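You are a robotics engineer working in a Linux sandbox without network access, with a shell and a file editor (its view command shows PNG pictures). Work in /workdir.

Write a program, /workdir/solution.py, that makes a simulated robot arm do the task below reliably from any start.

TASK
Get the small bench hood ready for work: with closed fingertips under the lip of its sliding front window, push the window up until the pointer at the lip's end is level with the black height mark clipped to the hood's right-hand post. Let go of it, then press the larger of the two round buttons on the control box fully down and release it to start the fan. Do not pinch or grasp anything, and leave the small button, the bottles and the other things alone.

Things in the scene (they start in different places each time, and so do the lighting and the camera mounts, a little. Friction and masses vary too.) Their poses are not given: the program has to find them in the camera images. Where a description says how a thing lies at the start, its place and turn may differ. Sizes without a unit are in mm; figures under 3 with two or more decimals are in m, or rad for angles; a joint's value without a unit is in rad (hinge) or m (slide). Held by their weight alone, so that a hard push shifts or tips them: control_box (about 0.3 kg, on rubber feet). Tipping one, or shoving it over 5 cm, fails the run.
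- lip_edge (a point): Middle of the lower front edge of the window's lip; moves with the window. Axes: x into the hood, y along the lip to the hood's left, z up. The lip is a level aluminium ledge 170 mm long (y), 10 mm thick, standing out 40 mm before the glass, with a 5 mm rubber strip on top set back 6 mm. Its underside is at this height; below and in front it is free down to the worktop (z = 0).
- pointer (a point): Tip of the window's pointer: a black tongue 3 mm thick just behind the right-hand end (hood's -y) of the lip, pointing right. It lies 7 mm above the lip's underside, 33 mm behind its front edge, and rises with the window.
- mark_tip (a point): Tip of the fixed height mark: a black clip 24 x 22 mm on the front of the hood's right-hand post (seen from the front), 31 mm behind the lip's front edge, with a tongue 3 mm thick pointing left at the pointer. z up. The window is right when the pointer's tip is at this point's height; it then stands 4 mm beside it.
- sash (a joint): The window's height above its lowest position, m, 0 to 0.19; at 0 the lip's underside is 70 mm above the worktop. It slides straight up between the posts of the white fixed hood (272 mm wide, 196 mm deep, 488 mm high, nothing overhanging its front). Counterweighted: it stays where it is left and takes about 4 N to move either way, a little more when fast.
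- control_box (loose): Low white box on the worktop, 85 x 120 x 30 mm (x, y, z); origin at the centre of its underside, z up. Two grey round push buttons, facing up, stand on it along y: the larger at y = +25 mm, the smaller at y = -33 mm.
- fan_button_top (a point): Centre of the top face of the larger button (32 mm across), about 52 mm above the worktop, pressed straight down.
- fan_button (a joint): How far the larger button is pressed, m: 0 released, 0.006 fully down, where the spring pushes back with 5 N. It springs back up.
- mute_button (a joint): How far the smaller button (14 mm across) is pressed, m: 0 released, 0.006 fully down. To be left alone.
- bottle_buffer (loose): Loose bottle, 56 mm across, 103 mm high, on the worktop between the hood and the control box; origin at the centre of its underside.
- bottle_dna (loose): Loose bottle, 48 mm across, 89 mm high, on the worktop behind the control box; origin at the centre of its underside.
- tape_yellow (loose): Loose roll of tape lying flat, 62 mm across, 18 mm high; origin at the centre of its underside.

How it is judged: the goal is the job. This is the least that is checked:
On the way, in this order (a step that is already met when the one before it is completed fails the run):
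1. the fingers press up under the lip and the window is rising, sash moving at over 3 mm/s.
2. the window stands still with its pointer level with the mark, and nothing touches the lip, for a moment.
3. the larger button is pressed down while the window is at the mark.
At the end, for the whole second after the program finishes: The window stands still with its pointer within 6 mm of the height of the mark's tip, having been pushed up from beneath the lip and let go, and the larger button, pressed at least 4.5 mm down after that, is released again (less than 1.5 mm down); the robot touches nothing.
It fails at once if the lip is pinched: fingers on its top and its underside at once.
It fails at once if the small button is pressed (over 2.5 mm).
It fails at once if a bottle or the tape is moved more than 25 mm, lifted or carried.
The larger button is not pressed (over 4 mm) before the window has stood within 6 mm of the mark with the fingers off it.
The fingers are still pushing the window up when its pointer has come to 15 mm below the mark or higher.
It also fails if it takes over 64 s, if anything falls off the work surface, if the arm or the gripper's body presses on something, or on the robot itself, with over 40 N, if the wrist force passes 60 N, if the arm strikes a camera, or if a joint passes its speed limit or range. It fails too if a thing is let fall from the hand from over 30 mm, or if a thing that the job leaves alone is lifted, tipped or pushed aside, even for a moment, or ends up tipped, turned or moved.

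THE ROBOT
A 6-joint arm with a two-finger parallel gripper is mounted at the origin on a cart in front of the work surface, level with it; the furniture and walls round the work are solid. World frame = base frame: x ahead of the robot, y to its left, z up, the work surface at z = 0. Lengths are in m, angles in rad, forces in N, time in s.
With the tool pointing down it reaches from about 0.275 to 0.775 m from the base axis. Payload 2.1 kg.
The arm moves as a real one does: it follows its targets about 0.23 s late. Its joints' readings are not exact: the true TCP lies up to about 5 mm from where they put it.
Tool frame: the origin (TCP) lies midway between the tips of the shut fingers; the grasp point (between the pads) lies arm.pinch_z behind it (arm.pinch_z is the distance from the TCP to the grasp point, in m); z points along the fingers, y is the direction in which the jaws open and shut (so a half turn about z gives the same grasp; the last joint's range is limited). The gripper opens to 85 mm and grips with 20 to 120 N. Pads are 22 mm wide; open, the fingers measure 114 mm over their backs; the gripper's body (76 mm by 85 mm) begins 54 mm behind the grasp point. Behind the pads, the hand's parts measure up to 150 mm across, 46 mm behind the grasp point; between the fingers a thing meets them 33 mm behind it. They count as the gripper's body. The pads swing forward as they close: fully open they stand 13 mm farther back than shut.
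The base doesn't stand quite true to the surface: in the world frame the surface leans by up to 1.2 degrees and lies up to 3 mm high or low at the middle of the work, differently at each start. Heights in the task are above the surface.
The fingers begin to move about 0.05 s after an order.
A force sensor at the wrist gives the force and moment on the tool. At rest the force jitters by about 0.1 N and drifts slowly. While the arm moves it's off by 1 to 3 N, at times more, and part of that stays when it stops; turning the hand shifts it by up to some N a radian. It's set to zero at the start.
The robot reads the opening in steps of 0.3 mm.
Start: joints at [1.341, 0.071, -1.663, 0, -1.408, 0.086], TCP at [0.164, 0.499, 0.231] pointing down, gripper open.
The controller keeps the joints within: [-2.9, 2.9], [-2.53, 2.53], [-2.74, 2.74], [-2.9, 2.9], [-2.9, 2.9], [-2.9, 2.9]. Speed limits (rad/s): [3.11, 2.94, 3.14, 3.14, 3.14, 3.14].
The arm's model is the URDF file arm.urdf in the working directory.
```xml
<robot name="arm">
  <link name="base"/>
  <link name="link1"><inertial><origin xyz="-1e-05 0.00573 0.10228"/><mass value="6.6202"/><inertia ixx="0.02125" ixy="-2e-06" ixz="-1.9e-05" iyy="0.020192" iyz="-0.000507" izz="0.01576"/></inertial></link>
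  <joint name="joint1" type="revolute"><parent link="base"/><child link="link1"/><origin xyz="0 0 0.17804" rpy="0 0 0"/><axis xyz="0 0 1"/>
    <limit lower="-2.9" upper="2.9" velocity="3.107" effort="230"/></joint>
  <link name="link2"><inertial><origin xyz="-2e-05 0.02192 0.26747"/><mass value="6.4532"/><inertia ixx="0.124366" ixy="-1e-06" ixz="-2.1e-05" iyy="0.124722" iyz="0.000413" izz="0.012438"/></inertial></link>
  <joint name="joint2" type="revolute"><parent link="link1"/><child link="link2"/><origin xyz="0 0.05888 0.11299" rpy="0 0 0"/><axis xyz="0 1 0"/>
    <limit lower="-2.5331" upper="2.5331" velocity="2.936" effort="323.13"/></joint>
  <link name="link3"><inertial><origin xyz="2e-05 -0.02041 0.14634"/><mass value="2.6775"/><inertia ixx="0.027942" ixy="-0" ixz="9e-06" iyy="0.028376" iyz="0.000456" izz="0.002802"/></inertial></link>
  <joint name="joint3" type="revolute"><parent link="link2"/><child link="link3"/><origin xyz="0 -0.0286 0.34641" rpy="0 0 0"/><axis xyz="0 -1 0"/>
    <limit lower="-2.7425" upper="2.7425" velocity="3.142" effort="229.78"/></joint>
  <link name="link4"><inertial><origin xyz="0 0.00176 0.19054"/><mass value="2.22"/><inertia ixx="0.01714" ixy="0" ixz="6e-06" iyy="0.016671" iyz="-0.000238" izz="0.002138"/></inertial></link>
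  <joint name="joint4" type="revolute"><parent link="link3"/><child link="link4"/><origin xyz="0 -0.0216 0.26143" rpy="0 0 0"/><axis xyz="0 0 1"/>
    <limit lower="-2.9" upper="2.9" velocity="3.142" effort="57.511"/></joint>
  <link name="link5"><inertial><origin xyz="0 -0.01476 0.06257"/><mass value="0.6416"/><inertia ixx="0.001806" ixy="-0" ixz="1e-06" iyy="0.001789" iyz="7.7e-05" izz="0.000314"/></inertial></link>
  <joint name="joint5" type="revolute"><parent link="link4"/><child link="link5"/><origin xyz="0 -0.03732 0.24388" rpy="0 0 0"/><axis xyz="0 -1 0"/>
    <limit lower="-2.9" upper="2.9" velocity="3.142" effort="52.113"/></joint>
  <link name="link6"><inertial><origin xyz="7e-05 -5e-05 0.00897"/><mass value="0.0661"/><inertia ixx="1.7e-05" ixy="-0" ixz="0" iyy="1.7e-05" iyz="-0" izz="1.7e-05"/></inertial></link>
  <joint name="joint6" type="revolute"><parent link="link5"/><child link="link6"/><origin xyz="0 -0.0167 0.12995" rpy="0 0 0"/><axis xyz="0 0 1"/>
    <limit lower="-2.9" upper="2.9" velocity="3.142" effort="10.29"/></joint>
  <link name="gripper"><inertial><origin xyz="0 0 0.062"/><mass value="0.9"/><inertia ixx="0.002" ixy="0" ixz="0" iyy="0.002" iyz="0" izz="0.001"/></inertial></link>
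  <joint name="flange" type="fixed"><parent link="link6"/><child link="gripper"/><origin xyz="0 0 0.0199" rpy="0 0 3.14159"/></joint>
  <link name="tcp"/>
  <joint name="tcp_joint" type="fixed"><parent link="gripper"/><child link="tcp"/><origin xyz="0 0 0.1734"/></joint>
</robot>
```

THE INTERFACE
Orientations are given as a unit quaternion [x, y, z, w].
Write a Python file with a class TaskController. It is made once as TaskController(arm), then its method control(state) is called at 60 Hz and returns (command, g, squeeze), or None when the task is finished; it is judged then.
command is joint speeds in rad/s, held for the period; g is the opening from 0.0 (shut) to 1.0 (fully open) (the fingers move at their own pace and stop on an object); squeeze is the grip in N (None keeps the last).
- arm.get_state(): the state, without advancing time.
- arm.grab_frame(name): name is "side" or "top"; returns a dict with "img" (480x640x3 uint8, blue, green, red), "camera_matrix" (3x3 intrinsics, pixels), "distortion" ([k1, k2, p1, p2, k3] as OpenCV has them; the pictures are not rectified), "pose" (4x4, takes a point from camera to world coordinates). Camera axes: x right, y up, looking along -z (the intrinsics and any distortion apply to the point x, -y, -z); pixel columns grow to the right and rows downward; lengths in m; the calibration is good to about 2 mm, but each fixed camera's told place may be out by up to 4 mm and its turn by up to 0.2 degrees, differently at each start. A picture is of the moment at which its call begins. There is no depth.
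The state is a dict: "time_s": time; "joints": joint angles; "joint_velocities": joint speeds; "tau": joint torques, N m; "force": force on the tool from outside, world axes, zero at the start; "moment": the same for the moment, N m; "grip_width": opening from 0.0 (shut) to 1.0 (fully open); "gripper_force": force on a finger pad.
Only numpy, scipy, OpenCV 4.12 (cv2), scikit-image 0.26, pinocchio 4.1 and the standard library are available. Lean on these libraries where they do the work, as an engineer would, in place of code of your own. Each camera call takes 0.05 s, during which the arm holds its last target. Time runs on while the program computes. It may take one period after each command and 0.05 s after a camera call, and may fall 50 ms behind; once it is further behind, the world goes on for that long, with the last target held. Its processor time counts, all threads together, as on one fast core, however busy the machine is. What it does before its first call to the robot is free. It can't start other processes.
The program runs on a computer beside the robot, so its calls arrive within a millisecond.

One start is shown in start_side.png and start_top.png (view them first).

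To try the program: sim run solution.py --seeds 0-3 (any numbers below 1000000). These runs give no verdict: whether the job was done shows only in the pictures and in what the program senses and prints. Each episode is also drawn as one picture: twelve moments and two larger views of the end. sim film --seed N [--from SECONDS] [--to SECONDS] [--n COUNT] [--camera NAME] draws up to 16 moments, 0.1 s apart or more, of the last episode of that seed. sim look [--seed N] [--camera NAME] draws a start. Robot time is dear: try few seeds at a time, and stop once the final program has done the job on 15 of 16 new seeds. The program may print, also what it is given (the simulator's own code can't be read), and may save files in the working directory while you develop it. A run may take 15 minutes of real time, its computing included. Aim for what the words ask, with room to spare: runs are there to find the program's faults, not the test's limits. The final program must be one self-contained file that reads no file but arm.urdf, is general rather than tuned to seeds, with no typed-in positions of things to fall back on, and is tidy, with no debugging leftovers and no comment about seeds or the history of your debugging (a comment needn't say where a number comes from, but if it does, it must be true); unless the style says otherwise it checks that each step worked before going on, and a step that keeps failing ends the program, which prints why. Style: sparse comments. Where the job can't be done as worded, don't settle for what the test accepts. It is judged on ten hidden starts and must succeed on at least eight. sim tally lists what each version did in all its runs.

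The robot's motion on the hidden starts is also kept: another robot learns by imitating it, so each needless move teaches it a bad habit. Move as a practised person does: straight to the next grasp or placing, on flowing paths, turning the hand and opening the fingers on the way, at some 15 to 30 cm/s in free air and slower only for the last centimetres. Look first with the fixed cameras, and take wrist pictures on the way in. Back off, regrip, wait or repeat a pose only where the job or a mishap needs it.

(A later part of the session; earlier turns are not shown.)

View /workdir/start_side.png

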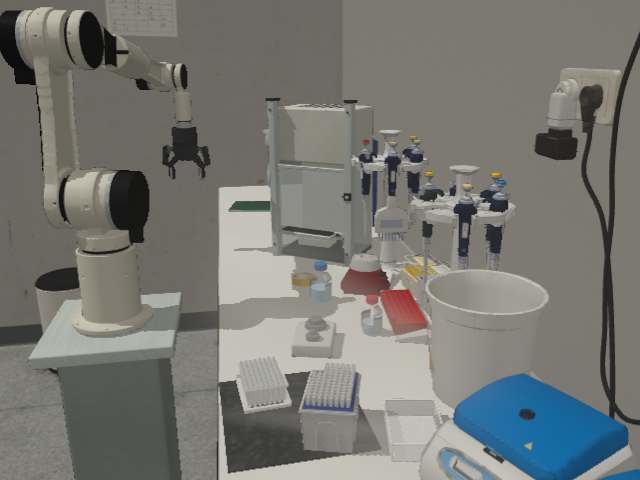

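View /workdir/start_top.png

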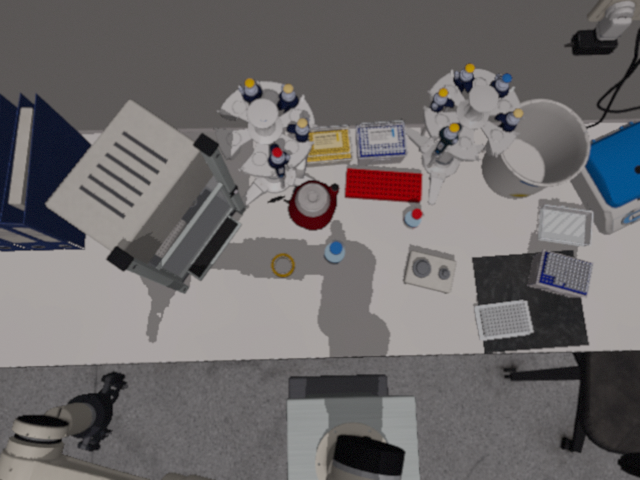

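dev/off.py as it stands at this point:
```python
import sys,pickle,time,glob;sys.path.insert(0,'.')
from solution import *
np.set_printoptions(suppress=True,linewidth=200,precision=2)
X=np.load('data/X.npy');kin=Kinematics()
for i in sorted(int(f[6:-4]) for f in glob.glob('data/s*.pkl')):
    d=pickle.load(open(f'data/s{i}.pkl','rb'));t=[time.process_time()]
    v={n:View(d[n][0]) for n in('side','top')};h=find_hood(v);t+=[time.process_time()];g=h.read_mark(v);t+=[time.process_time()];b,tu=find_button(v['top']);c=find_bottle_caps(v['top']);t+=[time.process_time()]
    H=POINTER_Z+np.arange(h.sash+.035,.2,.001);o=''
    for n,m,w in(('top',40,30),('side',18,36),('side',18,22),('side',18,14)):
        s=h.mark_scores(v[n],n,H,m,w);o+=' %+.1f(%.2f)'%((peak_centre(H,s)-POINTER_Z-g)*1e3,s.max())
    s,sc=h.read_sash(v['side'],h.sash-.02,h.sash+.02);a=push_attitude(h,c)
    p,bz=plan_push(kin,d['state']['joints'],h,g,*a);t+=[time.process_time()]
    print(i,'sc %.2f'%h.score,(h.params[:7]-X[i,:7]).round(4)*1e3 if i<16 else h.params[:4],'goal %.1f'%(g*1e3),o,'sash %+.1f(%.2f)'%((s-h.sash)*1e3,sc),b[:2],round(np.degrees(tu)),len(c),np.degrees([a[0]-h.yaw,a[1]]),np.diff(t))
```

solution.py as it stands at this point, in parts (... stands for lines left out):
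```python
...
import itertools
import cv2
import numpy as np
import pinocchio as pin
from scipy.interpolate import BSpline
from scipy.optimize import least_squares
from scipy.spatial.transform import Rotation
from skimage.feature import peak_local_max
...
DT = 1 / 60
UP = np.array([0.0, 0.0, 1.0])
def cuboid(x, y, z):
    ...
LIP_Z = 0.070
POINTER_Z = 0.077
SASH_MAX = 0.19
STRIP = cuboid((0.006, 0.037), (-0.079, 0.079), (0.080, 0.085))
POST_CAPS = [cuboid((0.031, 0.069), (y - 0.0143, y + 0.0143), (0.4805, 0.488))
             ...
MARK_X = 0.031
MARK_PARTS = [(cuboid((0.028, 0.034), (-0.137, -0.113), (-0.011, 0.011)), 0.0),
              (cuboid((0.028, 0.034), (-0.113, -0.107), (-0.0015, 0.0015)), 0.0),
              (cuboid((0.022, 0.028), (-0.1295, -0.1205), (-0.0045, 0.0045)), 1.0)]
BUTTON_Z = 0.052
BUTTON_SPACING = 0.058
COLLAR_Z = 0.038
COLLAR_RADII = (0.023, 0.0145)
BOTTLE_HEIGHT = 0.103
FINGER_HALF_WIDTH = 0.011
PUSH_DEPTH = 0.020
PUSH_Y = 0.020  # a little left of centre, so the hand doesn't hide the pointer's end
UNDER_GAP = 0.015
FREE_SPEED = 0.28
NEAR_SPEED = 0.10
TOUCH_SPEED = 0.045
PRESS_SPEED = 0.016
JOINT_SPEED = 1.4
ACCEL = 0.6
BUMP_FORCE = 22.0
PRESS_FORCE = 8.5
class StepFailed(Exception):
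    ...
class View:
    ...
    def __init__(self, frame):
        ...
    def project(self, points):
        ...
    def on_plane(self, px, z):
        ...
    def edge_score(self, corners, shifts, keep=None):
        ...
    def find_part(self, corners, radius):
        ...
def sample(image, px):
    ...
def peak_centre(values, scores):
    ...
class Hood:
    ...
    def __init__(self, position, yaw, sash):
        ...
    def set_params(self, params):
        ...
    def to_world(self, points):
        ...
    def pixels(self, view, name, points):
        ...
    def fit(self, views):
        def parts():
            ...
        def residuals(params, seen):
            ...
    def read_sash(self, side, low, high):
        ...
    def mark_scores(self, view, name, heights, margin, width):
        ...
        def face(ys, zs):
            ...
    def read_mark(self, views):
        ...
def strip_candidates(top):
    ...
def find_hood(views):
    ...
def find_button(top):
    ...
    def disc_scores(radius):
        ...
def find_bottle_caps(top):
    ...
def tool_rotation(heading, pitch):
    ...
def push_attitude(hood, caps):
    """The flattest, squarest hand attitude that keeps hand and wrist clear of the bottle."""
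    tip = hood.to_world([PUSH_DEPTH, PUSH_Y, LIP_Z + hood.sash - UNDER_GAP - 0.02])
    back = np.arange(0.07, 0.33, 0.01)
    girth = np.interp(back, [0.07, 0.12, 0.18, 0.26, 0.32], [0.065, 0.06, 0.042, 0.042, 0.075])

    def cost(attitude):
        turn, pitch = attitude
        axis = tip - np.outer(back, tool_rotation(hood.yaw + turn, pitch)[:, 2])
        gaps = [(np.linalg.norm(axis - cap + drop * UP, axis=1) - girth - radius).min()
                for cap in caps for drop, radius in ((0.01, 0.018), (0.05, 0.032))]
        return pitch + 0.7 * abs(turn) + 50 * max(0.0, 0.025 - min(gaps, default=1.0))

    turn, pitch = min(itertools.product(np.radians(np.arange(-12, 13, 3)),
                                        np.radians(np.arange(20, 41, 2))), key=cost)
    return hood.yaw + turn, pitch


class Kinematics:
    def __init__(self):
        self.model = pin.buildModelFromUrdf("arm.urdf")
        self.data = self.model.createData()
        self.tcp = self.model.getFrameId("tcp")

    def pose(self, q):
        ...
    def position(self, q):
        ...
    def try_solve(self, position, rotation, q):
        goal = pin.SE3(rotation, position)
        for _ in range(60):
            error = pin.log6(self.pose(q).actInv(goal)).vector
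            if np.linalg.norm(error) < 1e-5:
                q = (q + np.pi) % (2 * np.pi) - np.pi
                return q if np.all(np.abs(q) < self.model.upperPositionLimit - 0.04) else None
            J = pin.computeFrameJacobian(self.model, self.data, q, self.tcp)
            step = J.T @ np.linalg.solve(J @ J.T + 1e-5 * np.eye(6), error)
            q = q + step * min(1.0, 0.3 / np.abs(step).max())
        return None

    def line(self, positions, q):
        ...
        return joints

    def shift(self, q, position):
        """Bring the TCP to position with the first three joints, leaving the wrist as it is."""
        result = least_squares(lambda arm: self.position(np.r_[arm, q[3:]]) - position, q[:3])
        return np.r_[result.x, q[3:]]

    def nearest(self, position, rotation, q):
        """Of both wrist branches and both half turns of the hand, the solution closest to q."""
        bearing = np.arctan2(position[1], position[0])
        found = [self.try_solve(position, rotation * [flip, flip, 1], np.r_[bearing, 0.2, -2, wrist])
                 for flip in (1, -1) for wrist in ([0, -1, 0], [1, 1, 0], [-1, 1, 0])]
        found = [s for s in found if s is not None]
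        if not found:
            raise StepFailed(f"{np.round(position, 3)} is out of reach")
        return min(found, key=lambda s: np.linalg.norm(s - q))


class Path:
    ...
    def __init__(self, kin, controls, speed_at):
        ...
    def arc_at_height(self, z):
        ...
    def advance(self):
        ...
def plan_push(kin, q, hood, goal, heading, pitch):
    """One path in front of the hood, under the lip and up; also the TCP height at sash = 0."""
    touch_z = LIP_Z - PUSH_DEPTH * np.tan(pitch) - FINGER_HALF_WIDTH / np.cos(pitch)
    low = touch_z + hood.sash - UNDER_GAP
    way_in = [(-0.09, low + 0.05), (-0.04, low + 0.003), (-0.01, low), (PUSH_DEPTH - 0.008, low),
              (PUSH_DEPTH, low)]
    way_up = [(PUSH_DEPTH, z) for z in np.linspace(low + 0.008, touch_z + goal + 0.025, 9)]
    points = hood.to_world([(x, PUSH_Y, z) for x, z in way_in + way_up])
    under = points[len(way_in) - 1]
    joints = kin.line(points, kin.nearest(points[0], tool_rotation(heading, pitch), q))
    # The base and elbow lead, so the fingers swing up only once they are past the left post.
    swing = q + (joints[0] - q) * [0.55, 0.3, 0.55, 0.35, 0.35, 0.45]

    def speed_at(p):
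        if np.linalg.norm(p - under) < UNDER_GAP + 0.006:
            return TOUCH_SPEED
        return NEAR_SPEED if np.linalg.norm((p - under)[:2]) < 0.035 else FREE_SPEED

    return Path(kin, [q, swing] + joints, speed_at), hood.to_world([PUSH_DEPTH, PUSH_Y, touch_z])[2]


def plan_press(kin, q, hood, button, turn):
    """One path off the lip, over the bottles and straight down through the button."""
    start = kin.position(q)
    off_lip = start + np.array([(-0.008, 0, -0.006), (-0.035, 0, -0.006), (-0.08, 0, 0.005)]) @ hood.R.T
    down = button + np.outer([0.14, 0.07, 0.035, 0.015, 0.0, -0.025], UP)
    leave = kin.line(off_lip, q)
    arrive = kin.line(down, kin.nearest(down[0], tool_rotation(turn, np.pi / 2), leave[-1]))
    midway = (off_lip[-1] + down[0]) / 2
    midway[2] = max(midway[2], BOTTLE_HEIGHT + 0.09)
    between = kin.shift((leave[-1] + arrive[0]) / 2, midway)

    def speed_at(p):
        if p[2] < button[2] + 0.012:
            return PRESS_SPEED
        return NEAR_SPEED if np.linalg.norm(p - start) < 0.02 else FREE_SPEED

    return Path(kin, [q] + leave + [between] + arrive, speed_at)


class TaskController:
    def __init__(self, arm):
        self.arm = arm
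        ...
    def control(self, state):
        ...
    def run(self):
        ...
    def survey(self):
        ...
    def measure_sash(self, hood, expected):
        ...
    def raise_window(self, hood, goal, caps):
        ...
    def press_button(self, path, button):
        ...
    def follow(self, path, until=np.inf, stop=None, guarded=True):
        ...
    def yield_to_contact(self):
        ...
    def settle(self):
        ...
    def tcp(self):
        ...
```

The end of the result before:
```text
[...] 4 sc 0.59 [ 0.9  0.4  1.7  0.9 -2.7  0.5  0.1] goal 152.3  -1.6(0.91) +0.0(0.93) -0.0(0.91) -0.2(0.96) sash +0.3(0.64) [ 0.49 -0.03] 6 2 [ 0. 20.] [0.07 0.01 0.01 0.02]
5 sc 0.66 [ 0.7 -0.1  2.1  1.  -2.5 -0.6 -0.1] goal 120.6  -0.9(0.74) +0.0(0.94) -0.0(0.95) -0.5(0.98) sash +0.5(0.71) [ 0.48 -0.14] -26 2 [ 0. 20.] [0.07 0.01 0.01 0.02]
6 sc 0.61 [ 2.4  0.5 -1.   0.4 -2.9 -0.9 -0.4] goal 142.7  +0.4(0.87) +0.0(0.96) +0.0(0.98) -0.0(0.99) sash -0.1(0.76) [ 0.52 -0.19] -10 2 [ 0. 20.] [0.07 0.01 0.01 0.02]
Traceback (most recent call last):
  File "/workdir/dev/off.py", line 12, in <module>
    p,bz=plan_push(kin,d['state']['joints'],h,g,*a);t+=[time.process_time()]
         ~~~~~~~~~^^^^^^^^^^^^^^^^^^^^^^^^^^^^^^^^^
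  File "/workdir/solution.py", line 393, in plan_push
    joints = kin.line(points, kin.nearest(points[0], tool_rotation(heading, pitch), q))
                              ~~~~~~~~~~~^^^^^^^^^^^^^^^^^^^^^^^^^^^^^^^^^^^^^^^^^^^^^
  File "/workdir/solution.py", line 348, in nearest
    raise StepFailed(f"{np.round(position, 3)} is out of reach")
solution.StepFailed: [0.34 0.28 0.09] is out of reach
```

```bash
cd /workdir; python3 - <<'E'
s=open('solution.py').read()
def rep(a,b):
    global s
    assert s.count(a)==1,a
    s=s.replace(a,b)
rep("keeps hand and wrist clear of the bottle.","keeps the wrist clear of the bottle and the base.")
rep('''        return pitch + 0.7 * abs(turn) + 50 * max(0.0, 0.025 - min(gaps, default=1.0))
''','''        return (pitch + 0.7 * abs(turn) + 100 * max(0.0, 0.025 - min(gaps, default=1.0))
                + 12 * max(0.0, 0.31 - np.linalg.norm(axis[-1, :2])))
''')
rep("np.arange(-12, 13, 3)","np.arange(-15, 16, 3)")
rep('''    way_in = [(-0.09, low + 0.05), (-0.04, low + 0.003), (-0.01, low), (PUSH_DEPTH - 0.008, low),
              (PUSH_DEPTH, low)]
''','''    way_in = [(-0.035, low + 0.004), (-0.008, low), (PUSH_DEPTH - 0.008, low), (PUSH_DEPTH, low)]
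''')
rep('''    # The base and elbow lead, so the fingers swing up only once they are past the left post.
    swing = q + (joints[0] - q) * [0.55, 0.3, 0.55, 0.35, 0.35, 0.45]
''','''    # The wrist turns in joint space on the way, as it has to pass through its straight pose.
    front = hood.to_world([-0.065, PUSH_Y + 0.025, low + 0.045])
    past_post = hood.to_world([-0.11, 0.13, low + 0.11])
    swing = [kin.shift(q + share * (joints[0] - q), point)
             for share, point in ((0.5, past_post), (0.88, front))]
''')
rep("[q, swing] + joints","[q] + swing + joints")
rep('''(-0.008, 0, -0.006), (-0.035, 0, -0.006), (-0.08, 0, 0.005)]) @ hood.R.T''','''(-0.008, 0, -0.006), (-0.03, 0, -0.007), (-0.08, 0, 0)]) @ hood.R.T''')
rep("leave = kin.line(off_lip, q)","leave = kin.line(off_lip[:-1], q)")
rep('''    between = kin.shift((leave[-1] + arrive[0]) / 2, midway)
''','''    swing = [kin.shift(leave[-1] + share * (arrive[0] - leave[-1]), point)
             for share, point in ((0.2, off_lip[-1]), (0.65, midway))]
''')
rep("leave + [between] + arrive","leave + swing + arrive")
open('solution.py','w').write(s)
E
cat > dev/paths.py <<'E'
import sys;sys.path.insert(0,'.')
from solution import *
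np.set_printoptions(suppress=True,linewidth=200,precision=3)
kin=Kinematics();rng=np.random.default_rng(0);q0=np.array([1.341,.071,-1.663,0,-1.408,.086])
def spheres(q):
    T=kin.pose(q);L=[(0,-.011,.012),(0,-.03,.013),(.02,-.05,.018),(-.02,-.05,.018),(.04,-.08,.022),(-.04,-.08,.022),(0,-.11,.045),(0,-.15,.042),(0,-.2,.035),(0,-.25,.035),(0,-.323,.06)]
    S=[np.r_[T.act(np.array([0,y,z])),r] for y,z,r in L];a=kin.data.oMi[3].translation;b=kin.data.oMi[5].translation
    return np.array(S+[np.r_[a+(b-a)*u,.05] for u in(.6,.75,.9)])
def boxd(P,lo,hi): return np.linalg.norm(np.maximum(np.maximum(lo-P,P-hi),0),axis=-1)
R=[]
for n in range(300):
    x,y=rng.uniform(.39,.56),rng.uniform(.27,.46)
    if np.hypot(x,y)<.5: continue
    h=Hood([x,y,0],np.radians(rng.uniform(50,69)),rng.uniform(0,.04));g=rng.uniform(.085,.165)
    cap=np.array([rng.uniform(.38,.54),rng.uniform(.02,.11),.103]);b=np.array([rng.uniform(.36,.56),rng.uniform(-.22,0),.052]);tu=rng.uniform(-.6,.6)
    if np.linalg.norm((b-cap)[:2])<.09: continue
    try:
        a=push_attitude(h,[cap]);p,bz=plan_push(kin,q0,h,g,*a);p.end=p.arc_at_height(bz+g);Q=[]
        while p.done<p.end:Q.append(p.advance())
        p2=plan_press(kin,Q[-1],h,b,tu);Q2=[]
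        while p2.done<p2.end-.019:Q2.append(p2.advance())
    except StepFailed as e: print(e,h.params[:4]);continue
    A=np.array(Q+Q2);S=np.array([spheres(q) for q in A[::2]]);H=(S[...,:3]-h.origin)@h.R;r=S[...,3];k=len(Q)//2
    dh=(boxd(H,[.031,-.136,0],[.23,.136,.49])-r)
    dl=(boxd(H[:k],[0,-.085,.07+h.sash],[.04,.085,.085+h.sash])-r[:k]);dl=dl[:np.argmax((H[:k,0,0]>0.004)&(H[:k,0,1]<.05))].min()
    dl2=(boxd(H[k+12:],[0,-.085,.07+g],[.04,.085,.085+g])-r[k+12:]).min()
    db=min((np.linalg.norm(S[...,:3]-cap+d*UP,axis=-1)-r-rr).min() for d,rr in((.01,.017),(.05,.03)))
    dc=(np.linalg.norm(S[...,:2]-[.73,.2],axis=-1)-r-.11).min()
    V=np.diff(A,axis=0)/DT
    R.append([dh[:,2:].min(),dl,dl2,db,dc,(S[...,2]-r).min(),np.linalg.norm(S[:,10,:2],axis=1).min(),A[:,2].min(),abs(V).max(),abs(np.diff(V,axis=0)).max()/DT,len(Q)*DT,len(Q2)*DT,*np.degrees([a[0]-h.yaw,a[1]]),abs(A[:,3]).max(),abs(A[:,5]).max()])
    if len(R)==1:
        for q in A[::20]: print(q,kin.position(q),kin.pose(q).rotation[:,2])
print('hood lip lip2 bottle carousel table wristr q3 v a T1 T2 turn pitch q4 q6');print(np.percentile(R,[0,5,50,95,100],axis=0))
E
export OMP_NUM_THREADS=1; python3 dev/off.py | tail -9; python3 dev/paths.py
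```

```text
7 sc 0.60 [ 0.3 -0.3 -0.7  0.6 -0.6  0.1 -0.1] goal 88.3  +0.2(0.85) +0.0(0.95) -0.0(0.96) +0.1(0.99) sash +0.1(0.61) [ 0.43 -0.01] 32 2 [12. 20.] [0.07 0.01 0.01 0.02]
8 sc 0.59 [ 1.   0.4 -0.3  0.4 -1.7  0.2 -0.1] goal 122.7  +0.5(0.90) +0.0(0.94) -0.0(0.94) -0.2(0.98) sash +0.1(0.58) [ 0.44 -0.07] 16 2 [ 0. 20.] [0.07 0.01 0.01 0.02]
9 sc 0.54 [ 0.3  0.4  1.   1.2 -2.3  0.4 -0.3] goal 156.7  -1.5(0.92) -0.2(0.76) +0.0(0.96) -0.0(0.99) sash +0.1(0.56) [ 0.53 -0.21] 8 2 [-6. 20.] [0.07 0.01 0.01 0.02]
10 sc 0.51 [ 1.2  0.5  0.3  0.  -2.4 -0.3 -0.3] goal 143.1  -1.2(0.93) +0.0(0.92) +0.0(0.92) -0.3(0.98) sash +0.2(0.51) [ 0.48 -0.02] 34 2 [ 0. 24.] [0.08 0.01 0.01 0.02]
11 sc 0.58 [ 0.2  0.2  1.8  1.1 -2.5  1.3 -0.2] goal 94.6  -1.5(0.92) +0.0(0.94) -0.2(0.95) -0.2(0.98) sash +0.7(0.54) [ 0.37 -0.21] -16 2 [ 9. 20.] [0.07 0.01 0.01 0.02]
12 sc 0.62 [ 0.9  1.2  0.9  0.2 -2.6  0.6 -0.4] goal 141.8  -2.0(0.83) +0.0(0.94) +0.1(0.96) -0.1(0.98) sash +0.7(0.68) [ 0.44 -0.15] -20 2 [ 0. 20.] [0.07 0.01 0.01 0.02]
13 sc 0.60 [ 0.6  0.1 -0.4  0.9 -0.7  1.1 -0. ] goal 136.8  -1.1(0.91) +0.0(0.96) -0.0(0.97) -0.2(0.99) sash -0.2(0.68) [ 0.51 -0.2 ] 4 2 [ 0. 20.] [0.07 0.01 0.01 0.02]
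14 sc 0.65 [ 1.7  0.2  0.5  1.2 -2.4 -0.9 -0.3] goal 147.9  -0.9(0.92) +0.5(0.75) +0.0(0.95) -0.3(0.98) sash +0.1(0.75) [ 0.53 -0.19] -10 2 [ 0. 22.] [0.07 0.01 0.01 0.02]
15 sc 0.58 [ 1.1  0.1 -0.6  0.4 -1.9 -0.  -0.4] goal 145.6  -2.5(0.42) +0.0(0.96) +0.2(0.96) +0.0(0.98) sash +0.4(0.71) [ 0.42 -0.18] 16 2 [12. 20.] [0.07 0.01 0.01 0.02]
[ 1.34   0.071 -1.663  0.    -1.408  0.086] [0.163 0.499 0.231] [-0.001 -0.    -1.   ]
[ 1.226  0.046 -1.726  0.111 -1.383  0.102] [0.18  0.473 0.209] [-0.107  0.024 -0.994]
[ 0.859 -0.024 -1.933  0.486 -1.3    0.154] [0.214 0.41  0.157] [-0.361  0.271 -0.893]
[ 0.464 -0.07  -2.164  0.952 -1.196  0.22 ] [0.264 0.381 0.136] [-0.296  0.7   -0.65 ]
[ 0.183 -0.045 -2.345  1.415 -1.093  0.285] [0.348 0.353 0.128] [ 0.087  0.908 -0.409]
[ 0.087  0.1   -2.437  1.871 -0.992  0.349] [0.42  0.321 0.091] [ 0.444  0.841 -0.31 ]
[ 0.124  0.269 -2.406  2.17  -0.923  0.386] [0.462 0.312 0.045] [ 0.586  0.737 -0.337]
[ 0.187  0.338 -2.338  2.251 -0.891  0.38 ] [0.483 0.334 0.037] [ 0.594  0.728 -0.342]
[ 0.214  0.359 -2.307  2.275 -0.875  0.381] [0.492 0.345 0.037] [ 0.594  0.728 -0.342]
[ 0.226  0.321 -2.307  2.263 -0.847  0.414] [0.495 0.35  0.049] [ 0.594  0.728 -0.342]
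[ 0.231  0.244 -2.325  2.226 -0.808  0.476] [0.495 0.35  0.069] [ 0.594  0.729 -0.342]
[ 0.241  0.118 -2.347  2.151 -0.743  0.592] [0.495 0.35  0.102] [ 0.593  0.729 -0.342]
[ 0.255 -0.002 -2.359  2.058 -0.68   0.728] [0.495 0.35  0.136] [ 0.593  0.729 -0.342]
[ 0.272 -0.114 -2.361  1.945 -0.623  0.883] [0.495 0.35  0.169] [ 0.593  0.729 -0.342]
[ 0.29  -0.201 -2.356  1.834 -0.58   1.03 ] [0.495 0.35  0.197] [ 0.593  0.729 -0.343]
[ 0.271 -0.233 -2.383  1.811 -0.595  1.046] [0.488 0.341 0.197] [ 0.592  0.73  -0.343]
[ 0.185 -0.357 -2.434  1.566 -0.701  1.239] [0.462 0.307 0.202] [ 0.537  0.756 -0.374]
[ 0.057 -0.363 -2.318  1.104 -0.886  1.614] [0.462 0.235 0.2  ] [ 0.416  0.717 -0.56 ]
[-0.029 -0.284 -2.163  0.743 -1.031  1.908] [0.474 0.143 0.19 ] [ 0.315  0.571 -0.758]
[-0.077 -0.171 -2.011  0.445 -1.149  2.15 ] [0.484 0.05  0.184] [ 0.206  0.378 -0.903]
[-0.1   -0.025 -1.857  0.17  -1.247  2.373] [ 0.496 -0.042  0.179] [ 0.081  0.153 -0.985]
[-0.108  0.121 -1.81   0.    -1.21   2.512] [ 0.507 -0.1    0.133] [ 0.  0. -1.]
[-0.108  0.182 -1.856  0.    -1.104  2.512] [ 0.506 -0.1    0.081] [ 0.  0. -1.]
[-0.108  0.208 -1.867  0.    -1.067  2.512] [ 0.506 -0.1    0.063] [ 0.  0. -1.]
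[-0.108  0.215 -1.87   0.    -1.056  2.512] [ 0.506 -0.1    0.057] [ 0.  0. -1.]
[-0.108  0.224 -1.873  0.    -1.045  2.512] [ 0.506 -0.1    0.052] [ 0.  0. -1.]
[-0.108  0.232 -1.875  0.    -1.035  2.512] [ 0.506 -0.1    0.047] [ 0.  0. -1.]
hood lip lip2 bottle carousel table wristr q3 v a T1 T2 turn pitch q4 q6
[[-0.016  0.008  0.018  0.008  0.052  0.024  0.202 -2.886  1.227  5.232  3.683  3.383 -9.    20.     0.002  0.141]
 [ 0.003  0.014  0.018  0.031  0.075  0.03   0.212 -2.771  1.402  6.017  3.783  3.6    0.    20.     0.345  0.37 ]
 [ 0.04   0.015  0.02   0.069  0.138  0.045  0.291 -2.441  1.422  9.688  4.283  4.05   0.    20.     1.905  0.93 ]
 [ 0.04   0.015  0.022  0.114  0.2    0.045  0.375 -2.193  1.434 14.075  4.772  4.517 12.    24.7    2.254  2.433]
 [ 0.04   0.015  0.025  0.149  0.247  0.045  0.443 -2.026  1.447 16.414  4.983  4.75  15.    36.     2.315  2.64 ]]
```

```bash
cd /workdir; cat > dev/ed.py <<'E'
class Ed:
    def __enter__(s): s.s=open('/workdir/solution.py').read(); return s
    def __call__(s,a,b):
        assert s.s.count(a)==1,a
        s.s=s.s.replace(a,b)
    def __exit__(s,t,*a):
        if t is None: open('/workdir/solution.py','w').write(s.s)
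E
python3 - <<'E'
from dev.ed import Ed
with Ed() as rep:
    rep('''    def nearest(self, position, rotation, q):
        """Of both wrist branches and both half turns of the hand, the solution closest to q."""''','''    def nearest(self, position, rotation, q, bend):
        """With the wrist bent up (+1) or down (-1), the half turn of the hand closest to q."""''')
    rep('''        found = [self.try_solve(position, rotation * [flip, flip, 1], np.r_[bearing, 0.2, -2, wrist])
                 for flip in (1, -1) for wrist in ([0, -1, 0], [1, 1, 0], [-1, 1, 0])]
        found = [s for s in found if s is not None]''','''        found = [self.try_solve(position, rotation * [flip, flip, 1],
                                np.array([bearing, 0.2, -2, roll, bend, -roll]))
                 for flip in (1, -1) for roll in (-1, 0, 1)]
        found = [s for s in found if s is not None and s[4] * bend > 0]''')
    rep("tool_rotation(heading, pitch), q))","tool_rotation(heading, pitch), q, 1))")
    rep("np.pi / 2), leave[-1]))","np.pi / 2), leave[-1], -1))")
    rep('''        result = least_squares(lambda arm: self.position(np.r_[arm, q[3:]]) - position, q[:3])
''','''        result = least_squares(lambda arm: self.position(np.r_[arm, q[3:]]) - position, q[:3],
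                               bounds=(-self.range[:3], self.range[:3]))
''')
    rep("self.model.upperPositionLimit - 0.04) else","self.range) else")
    rep('''getFrameId("tcp")
''','''getFrameId("tcp")
        self.range = self.model.upperPositionLimit - 0.05
''')
E
export OMP_NUM_THREADS=1; sed -i 's/^    if len(R)==1:/    if R[-1][0]<.02 or R[-1][3]<.02: print("close",np.array(R[-1][:4]),h.params[:4],np.unravel_index(dh[:,2:].argmin(),dh[:,2:].shape),k,cap,b)\n&/' dev/paths.py; python3 dev/paths.py
```

```text
[ 1.341  0.071 -1.664 -0.    -1.407  0.086] [0.163 0.499 0.231] [ 0. -0. -1.]
[ 1.292 -0.004 -1.776 -0.032 -1.276  0.091] [0.198 0.489 0.217] [ 0.055  0.081 -0.995]
[ 1.169 -0.167 -2.038 -0.111 -0.952  0.103] [0.275 0.457 0.184] [ 0.206  0.254 -0.945]
[ 1.015 -0.314 -2.321 -0.208 -0.554  0.118] [0.349 0.412 0.15 ] [ 0.384  0.412 -0.826]
[ 0.83  -0.373 -2.572 -0.322 -0.088  0.136] [0.401 0.362 0.119] [ 0.531  0.54  -0.653]
[ 0.635 -0.228 -2.675 -0.435  0.378  0.154] [0.427 0.327 0.093] [ 0.594  0.631 -0.5  ]
[ 0.459  0.095 -2.622 -0.535  0.793  0.169] [0.449 0.311 0.062] [ 0.599  0.701 -0.387]
[ 0.43   0.32  -2.503 -0.538  0.941  0.171] [0.475 0.323 0.038] [ 0.594  0.728 -0.342]
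[ 0.461  0.353 -2.454 -0.507  0.922  0.17 ] [0.487 0.339 0.037] [ 0.594  0.728 -0.342]
[ 0.48   0.357 -2.428 -0.495  0.9    0.177] [0.495 0.349 0.04 ] [ 0.594  0.728 -0.342]
[ 0.478  0.301 -2.445 -0.512  0.865  0.203] [0.496 0.35  0.055] [ 0.594  0.728 -0.342]
[ 0.475  0.192 -2.475 -0.553  0.799  0.259] [0.496 0.35  0.084] [ 0.594  0.728 -0.342]
[ 0.469  0.069 -2.504 -0.616  0.721  0.339] [0.495 0.35  0.117] [ 0.593  0.729 -0.342]
[ 0.46  -0.048 -2.524 -0.701  0.648  0.439] [0.495 0.35  0.151] [ 0.593  0.729 -0.342]
[ 0.447 -0.156 -2.536 -0.813  0.585  0.563] [0.495 0.35  0.184] [ 0.593  0.729 -0.342]
[ 0.439 -0.207 -2.539 -0.881  0.558  0.637] [0.495 0.35  0.201] [ 0.593  0.729 -0.342]
[ 0.423 -0.302 -2.616 -0.899  0.524  0.618] [0.48  0.327 0.196] [ 0.613  0.705 -0.356]
[ 0.498 -0.502 -2.652 -0.725  0.141  0.367] [0.495 0.267 0.201] [ 0.734  0.505 -0.454]
[ 0.468 -0.577 -2.588 -0.544 -0.226  0.118] [0.515 0.176 0.201] [ 0.767  0.258 -0.588]
[ 0.367 -0.54  -2.439 -0.366 -0.586 -0.127] [0.512 0.083 0.198] [ 0.652  0.038 -0.758]
[ 0.165 -0.31  -2.147 -0.18  -0.96  -0.382] [ 0.503 -0.01   0.197] [ 0.36  -0.089 -0.929]
[-0.083  0.057 -1.812 -0.016 -1.242 -0.609] [ 0.507 -0.093  0.166] [ 0.029 -0.017 -0.999]
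[-0.108  0.158 -1.841  0.    -1.143 -0.63 ] [ 0.506 -0.1    0.1  ] [ 0.  0. -1.]
[-0.108  0.202 -1.865  0.    -1.075 -0.63 ] [ 0.506 -0.1    0.067] [ 0.  0. -1.]
[-0.108  0.212 -1.869  0.    -1.061 -0.63 ] [ 0.506 -0.1    0.06 ] [ 0.  0. -1.]
[-0.108  0.22  -1.872  0.    -1.05  -0.63 ] [ 0.506 -0.1    0.054] [ 0.  0. -1.]
[-0.108  0.228 -1.874  0.    -1.039 -0.63 ] [ 0.506 -0.1    0.049] [ 0.  0. -1.]
close [-0.019  0.069  0.009  0.003] [0.529 0.271 0.    1.157] (np.int64(37), np.int64(2)) 201 [0.408 0.098 0.103] [ 0.468 -0.154  0.052]
close [-0.01   0.014  0.014  0.01 ] [0.512 0.273 0.    1.124] (np.int64(36), np.int64(0)) 175 [0.391 0.096 0.103] [ 0.373 -0.144  0.052]
close [-0.038  0.04   0.012  0.063] [0.444 0.305 0.    1.165] (np.int64(32), np.int64(4)) 189 [0.533 0.103 0.103] [ 0.51  -0.031  0.052]
close [-0.036  0.048  0.016  0.046] [0.479 0.287 0.    1.198] (np.int64(36), np.int64(4)) 173 [0.504 0.108 0.103] [ 0.478 -0.15   0.052]
close [0.014 0.015 0.015 0.082] [0.473 0.35  0.    1.164] (np.int64(28), np.int64(0)) 151 [0.506 0.092 0.103] [ 0.424 -0.045  0.052]
close [-0.014  0.033  0.016  0.04 ] [0.49  0.294 0.    1.113] (np.int64(33), np.int64(0)) 167 [0.518 0.071 0.103] [ 0.457 -0.022  0.052]
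close [0.014 0.011 0.016 0.077] [0.494 0.284 0.    0.954] (np.int64(33), np.int64(0)) 137 [0.539 0.103 0.103] [ 0.39  -0.09   0.052]
close [-0.031  0.033  0.012  0.068] [0.413 0.329 0.    1.11 ] (np.int64(27), np.int64(4)) 171 [0.418 0.094 0.103] [ 0.477 -0.115  0.052]
close [-0.014  0.015  0.016  0.046] [0.489 0.306 0.    1.196] (np.int64(32), np.int64(0)) 167 [0.443 0.041 0.103] [ 0.51  -0.078  0.052]
close [-0.021  0.014  0.007  0.053] [0.404 0.337 0.    1.045] (np.int64(26), np.int64(4)) 164 [0.411 0.105 0.103] [ 0.393 -0.033  0.052]
close [0.015 0.015 0.015 0.068] [0.457 0.359 0.    1.146] (np.int64(26), np.int64(0)) 144 [0.501 0.082 0.103] [ 0.543 -0.039  0.052]
close [0.019 0.015 0.017 0.074] [0.517 0.286 0.    1.014] (np.int64(35), np.int64(0)) 139 [0.53  0.029 0.103] [ 0.361 -0.149  0.052]
close [-0.045  0.042  0.013  0.037] [0.423 0.292 0.    1.04 ] (np.int64(31), np.int64(4)) 167 [0.392 0.07  0.103] [ 0.398 -0.205  0.052]
close [-0.018  0.035  0.016  0.049] [0.481 0.301 0.    1.14 ] (np.int64(32), np.int64(0)) 176 [0.456 0.039 0.103] [ 0.431 -0.171  0.052]
close [0.018 0.015 0.017 0.055] [0.51  0.33  0.    1.168] (np.int64(32), np.int64(0)) 137 [0.495 0.081 0.103] [ 0.491 -0.069  0.052]
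close [-0.014  0.031  0.014  0.083] [0.44  0.346 0.    1.194] (np.int64(26), np.int64(0)) 186 [0.456 0.032 0.103] [ 0.433 -0.136  0.052]
close [-0.012  0.032  0.013  0.031] [0.44  0.35  0.    1.192] (np.int64(25), np.int64(0)) 187 [0.385 0.026 0.103] [ 0.366 -0.073  0.052]
close [0.018 0.015 0.015 0.042] [0.478 0.345 0.    1.135] (np.int64(28), np.int64(0)) 146 [0.471 0.108 0.103] [ 0.444 -0.003  0.052]
close [-0.018  0.041  0.016  0.073] [0.463 0.327 0.    1.196] (np.int64(29), np.int64(0)) 170 [0.485 0.084 0.103] [ 0.434 -0.173  0.052]
close [-0.019  0.04   0.013  0.048] [0.456 0.325 0.    1.193] (np.int64(26), np.int64(2)) 192 [0.427 0.059 0.103] [ 0.473 -0.142  0.052]
close [-0.     0.009  0.015  0.055] [0.492 0.275 0.    0.985] (np.int64(35), np.int64(0)) 150 [0.477 0.028 0.103] [ 0.408 -0.043  0.052]
close [-0.014  0.014  0.015  0.031] [0.497 0.285 0.    1.128] (np.int64(34), np.int64(0)) 178 [0.444 0.064 0.103] [ 0.494 -0.138  0.052]
[0.396 0.347 0.169] is out of reach [0.418 0.342 0.    0.877]
[0.361 0.306 0.034] is out of reach [0.398 0.321 0.    0.895]
close [-0.028  0.023  0.008  0.082] [0.409 0.326 0.    1.042] (np.int64(27), np.int64(4)) 170 [0.512 0.059 0.103] [ 0.529 -0.162  0.052]
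close [-0.045  0.067  0.008  0.086] [0.415 0.28  0.    1.148] (np.int64(31), np.int64(4)) 189 [0.499 0.038 0.103] [ 0.377 -0.182  0.052]
close [-0.013  0.034  0.016  0.028] [0.494 0.286 0.    1.084] (np.int64(34), np.int64(0)) 168 [0.463 0.102 0.103] [ 0.501 -0.175  0.052]
close [0.    0.001 0.013 0.056] [0.472 0.295 0.    0.975] (np.int64(31), np.int64(0)) 173 [0.431 0.068 0.103] [ 0.49  -0.047  0.052]
close [-0.045  0.051  0.003  0.082] [0.4   0.315 0.    1.054] (np.int64(28), np.int64(4)) 182 [0.477 0.023 0.103] [ 0.46  -0.147  0.052]
close [-0.045  0.041  0.01   0.077] [0.436 0.278 0.    1.066] (np.int64(34), np.int64(4)) 188 [0.465 0.058 0.103] [ 0.43  -0.211  0.052]
close [-0.042  0.035  0.008  0.017] [0.427 0.296 0.    1.136] (np.int64(31), np.int64(4)) 180 [0.382 0.104 0.103] [ 0.424 -0.035  0.052]
close [ 0.001 -0.     0.017  0.035] [0.486 0.275 0.    0.952] (np.int64(33), np.int64(0)) 154 [0.403 0.072 0.103] [ 0.515 -0.032  0.052]
[0.361 0.297 0.037] is out of reach [0.399 0.312 0.    0.9  ]
close [-0.045  0.047  0.011  0.069] [0.432 0.278 0.    1.08 ] (np.int64(33), np.int64(4)) 179 [0.497 0.104 0.103] [ 0.439 -0.137  0.052]
close [-0.023  0.017  0.011  0.037] [0.43  0.303 0.    1.002] (np.int64(30), np.int64(4)) 163 [0.402 0.093 0.103] [ 0.426 -0.097  0.052]
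close [0.003 0.001 0.015 0.034] [0.484 0.275 0.    0.941] (np.int64(34), np.int64(0)) 168 [0.4   0.061 0.103] [ 0.516 -0.065  0.052]
close [-0.007  0.02   0.009  0.091] [0.41  0.361 0.    1.111] (np.int64(22), np.int64(0)) 177 [0.535 0.06  0.103] [ 0.441 -0.09   0.052]
close [-0.02   0.049  0.015  0.076] [0.49  0.3   0.    1.203] (np.int64(31), np.int64(2)) 172 [0.527 0.084 0.103] [ 0.427 -0.016  0.052]
close [-0.045  0.042  0.015  0.045] [0.444 0.276 0.    1.105] (np.int64(35), np.int64(4)) 182 [0.485 0.107 0.103] [ 0.373 -0.053  0.052]
close [0.011 0.008 0.017 0.089] [0.393 0.401 0.    1.201] (np.int64(18), np.int64(0)) 130 [0.508 0.077 0.103] [ 0.55  -0.14   0.052]
close [-0.042  0.035  0.01   0.049] [0.416 0.326 0.    1.199] (np.int64(28), np.int64(4)) 201 [0.406 0.067 0.103] [ 0.552 -0.194  0.052]
close [0.012 0.015 0.017 0.049] [0.48  0.317 0.    1.084] (np.int64(30), np.int64(0)) 140 [0.403 0.057 0.103] [ 0.474 -0.103  0.052]
close [-0.015  0.023  0.017  0.065] [0.451 0.322 0.    1.115] (np.int64(28), np.int64(0)) 165 [0.436 0.021 0.103] [ 0.422 -0.117  0.052]
close [-0.041  0.05   0.016  0.032] [0.479 0.276 0.    1.187] (np.int64(38), np.int64(4)) 179 [0.477 0.08  0.103] [ 0.424 -0.019  0.052]
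close [0.012 0.015 0.016 0.022] [0.508 0.287 0.    1.035] (np.int64(34), np.int64(0)) 138 [0.403 0.089 0.103] [ 0.516 -0.058  0.052]
close [-0.018  0.033  0.014  0.052] [0.444 0.336 0.    1.167] (np.int64(26), np.int64(0)) 179 [0.398 0.043 0.103] [ 0.518 -0.137  0.052]
close [-0.045  0.044  0.017  0.084] [0.431 0.293 0.    1.132] (np.int64(32), np.int64(4)) 182 [0.471 0.026 0.103] [ 0.472 -0.216  0.052]
close [-0.007  0.     0.011  0.038] [0.461 0.286 0.    0.9  ] (np.int64(32), np.int64(0)) 157 [0.497 0.053 0.103] [ 0.413 -0.011  0.052]
close [-0.003  0.01   0.017  0.068] [0.497 0.273 0.    0.999] (np.int64(35), np.int64(0)) 157 [0.505 0.071 0.103] [ 0.375 -0.005  0.052]
close [-0.018  0.015  0.012  0.091] [0.474 0.276 0.    1.007] (np.int64(33), np.int64(0)) 188 [0.488 0.052 0.103] [ 0.397 -0.21   0.052]
close [-0.045  0.042  0.004  0.026] [0.401 0.303 0.    1.088] (np.int64(29), np.int64(4)) 184 [0.381 0.102 0.103] [ 0.528 -0.199  0.052]
close [ 0.004 -0.001  0.009  0.094] [0.423 0.342 0.    0.984] (np.int64(24), np.int64(0)) 161 [0.519 0.029 0.103] [ 0.368 -0.037  0.052]
close [-0.007  0.004  0.008  0.081] [0.417 0.345 0.    1.038] (np.int64(24), np.int64(0)) 178 [0.459 0.047 0.103] [ 0.414 -0.152  0.052]
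close [-0.033  0.018  0.008  0.069] [0.435 0.276 0.    0.939] (np.int64(33), np.int64(4)) 169 [0.433 0.043 0.103] [ 0.379 -0.18   0.052]
close [-0.018  0.013  0.015  0.081] [0.464 0.276 0.    0.945] (np.int64(33), np.int64(0)) 165 [0.539 0.022 0.103] [ 0.558 -0.155  0.052]
close [-0.038  0.036  0.012  0.041] [0.456 0.281 0.    1.102] (np.int64(34), np.int64(4)) 184 [0.417 0.068 0.103] [ 0.384 -0.062  0.052]
close [-0.015  0.007  0.008  0.09 ] [0.466 0.272 0.    0.893] (np.int64(33), np.int64(0)) 177 [0.472 0.04  0.103] [ 0.493 -0.197  0.052]
close [-0.045  0.055  0.015  0.019] [0.447 0.276 0.    1.194] (np.int64(34), np.int64(4)) 176 [0.431 0.108 0.103] [ 0.372 -0.018  0.052]
close [0.011 0.005 0.016 0.063] [0.403 0.389 0.    1.17 ] (np.int64(19), np.int64(0)) 131 [0.422 0.048 0.103] [ 0.374 -0.109  0.052]
close [ 0.002 -0.009  0.006  0.079] [0.392 0.37  0.    1.016] (np.int64(23), np.int64(0)) 167 [0.435 0.071 0.103] [ 0.386 -0.208  0.052]
close [-0.008 -0.008  0.004  0.058] [0.391 0.362 0.    1.022] (np.int64(24), np.int64(0)) 159 [0.494 0.097 0.103] [ 0.451 -0.016  0.052]
close [-0.044  0.038  0.009  0.053] [0.44  0.289 0.    1.101] (np.int64(33), np.int64(4)) 190 [0.487 0.024 0.103] [ 0.443 -0.07   0.052]
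close [-0.027  0.03   0.015  0.061] [0.443 0.303 0.    1.086] (np.int64(31), np.int64(4)) 174 [0.458 0.107 0.103] [ 0.448 -0.138  0.052]
[0.384 0.332 0.163] is out of reach [0.406 0.329 0.    0.938]
close [-0.033  0.037  0.016  0.096] [0.451 0.301 0.    1.147] (np.int64(32), np.int64(4)) 180 [0.464 0.021 0.103] [ 0.529 -0.171  0.052]
close [-0.045  0.055  0.007  0.097] [0.401 0.317 0.    1.181] (np.int64(27), np.int64(4)) 184 [0.536 0.103 0.103] [ 0.545 -0.13   0.052]
close [-0.023  0.028  0.014  0.079] [0.405 0.353 0.    1.152] (np.int64(25), np.int64(4)) 181 [0.536 0.027 0.103] [ 0.428 -0.123  0.052]
close [-0.011  0.041  0.016  0.028] [0.501 0.295 0.    1.137] (np.int64(34), np.int64(0)) 162 [0.528 0.064 0.103] [ 0.543 -0.03   0.052]
close [-0.004  0.014  0.015  0.03 ] [0.483 0.299 0.    1.073] (np.int64(32), np.int64(0)) 167 [0.435 0.088 0.103] [ 0.459 -0.039  0.052]
close [-0.009  0.025  0.017  0.085] [0.459 0.322 0.    1.103] (np.int64(28), np.int64(0)) 161 [0.473 0.068 0.103] [ 0.528 -0.115  0.052]
close [-0.018  0.036  0.015  0.08 ] [0.472 0.304 0.    1.144] (np.int64(31), np.int64(0)) 184 [0.49  0.047 0.103] [ 0.384 -0.185  0.052]
close [-0.005  0.011  0.009  0.087] [0.397 0.371 0.    1.106] (np.int64(20), np.int64(0)) 182 [0.441 0.084 0.103] [ 0.394 -0.19   0.052]
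[0.371 0.324 0.144] is out of reach [0.393 0.322 0.    0.982]
close [0.02  0.015 0.015 0.089] [0.488 0.338 0.    1.124] (np.int64(29), np.int64(0)) 141 [0.526 0.071 0.103] [ 0.42  -0.19   0.052]
hood lip lip2 bottle carousel table wristr q3 v a T1 T2 turn pitch q4 q6
[[-0.045 -0.009  0.003  0.003  0.044  0.025  0.236 -2.692  1.398  5.357  3.8    3.667 -9.    20.     0.002  0.141]
 [-0.04   0.009  0.009  0.031  0.067  0.03   0.251 -2.689  1.403  6.135  4.007  3.767  0.    20.     0.341  0.369]
 [ 0.04   0.015  0.018  0.073  0.106  0.045  0.269 -2.676  1.421  8.493  4.617  4.133  0.    20.     0.978  0.637]
 [ 0.04   0.041  0.021  0.099  0.158  0.045  0.311 -2.519  1.423 19.309  6.113  4.577  9.    24.     1.506  0.892]
 [ 0.04   0.069  0.022  0.132  0.198  0.045  0.36  -2.369  1.424 25.573  6.717  4.833 15.    30.     1.818  2.387]]
```

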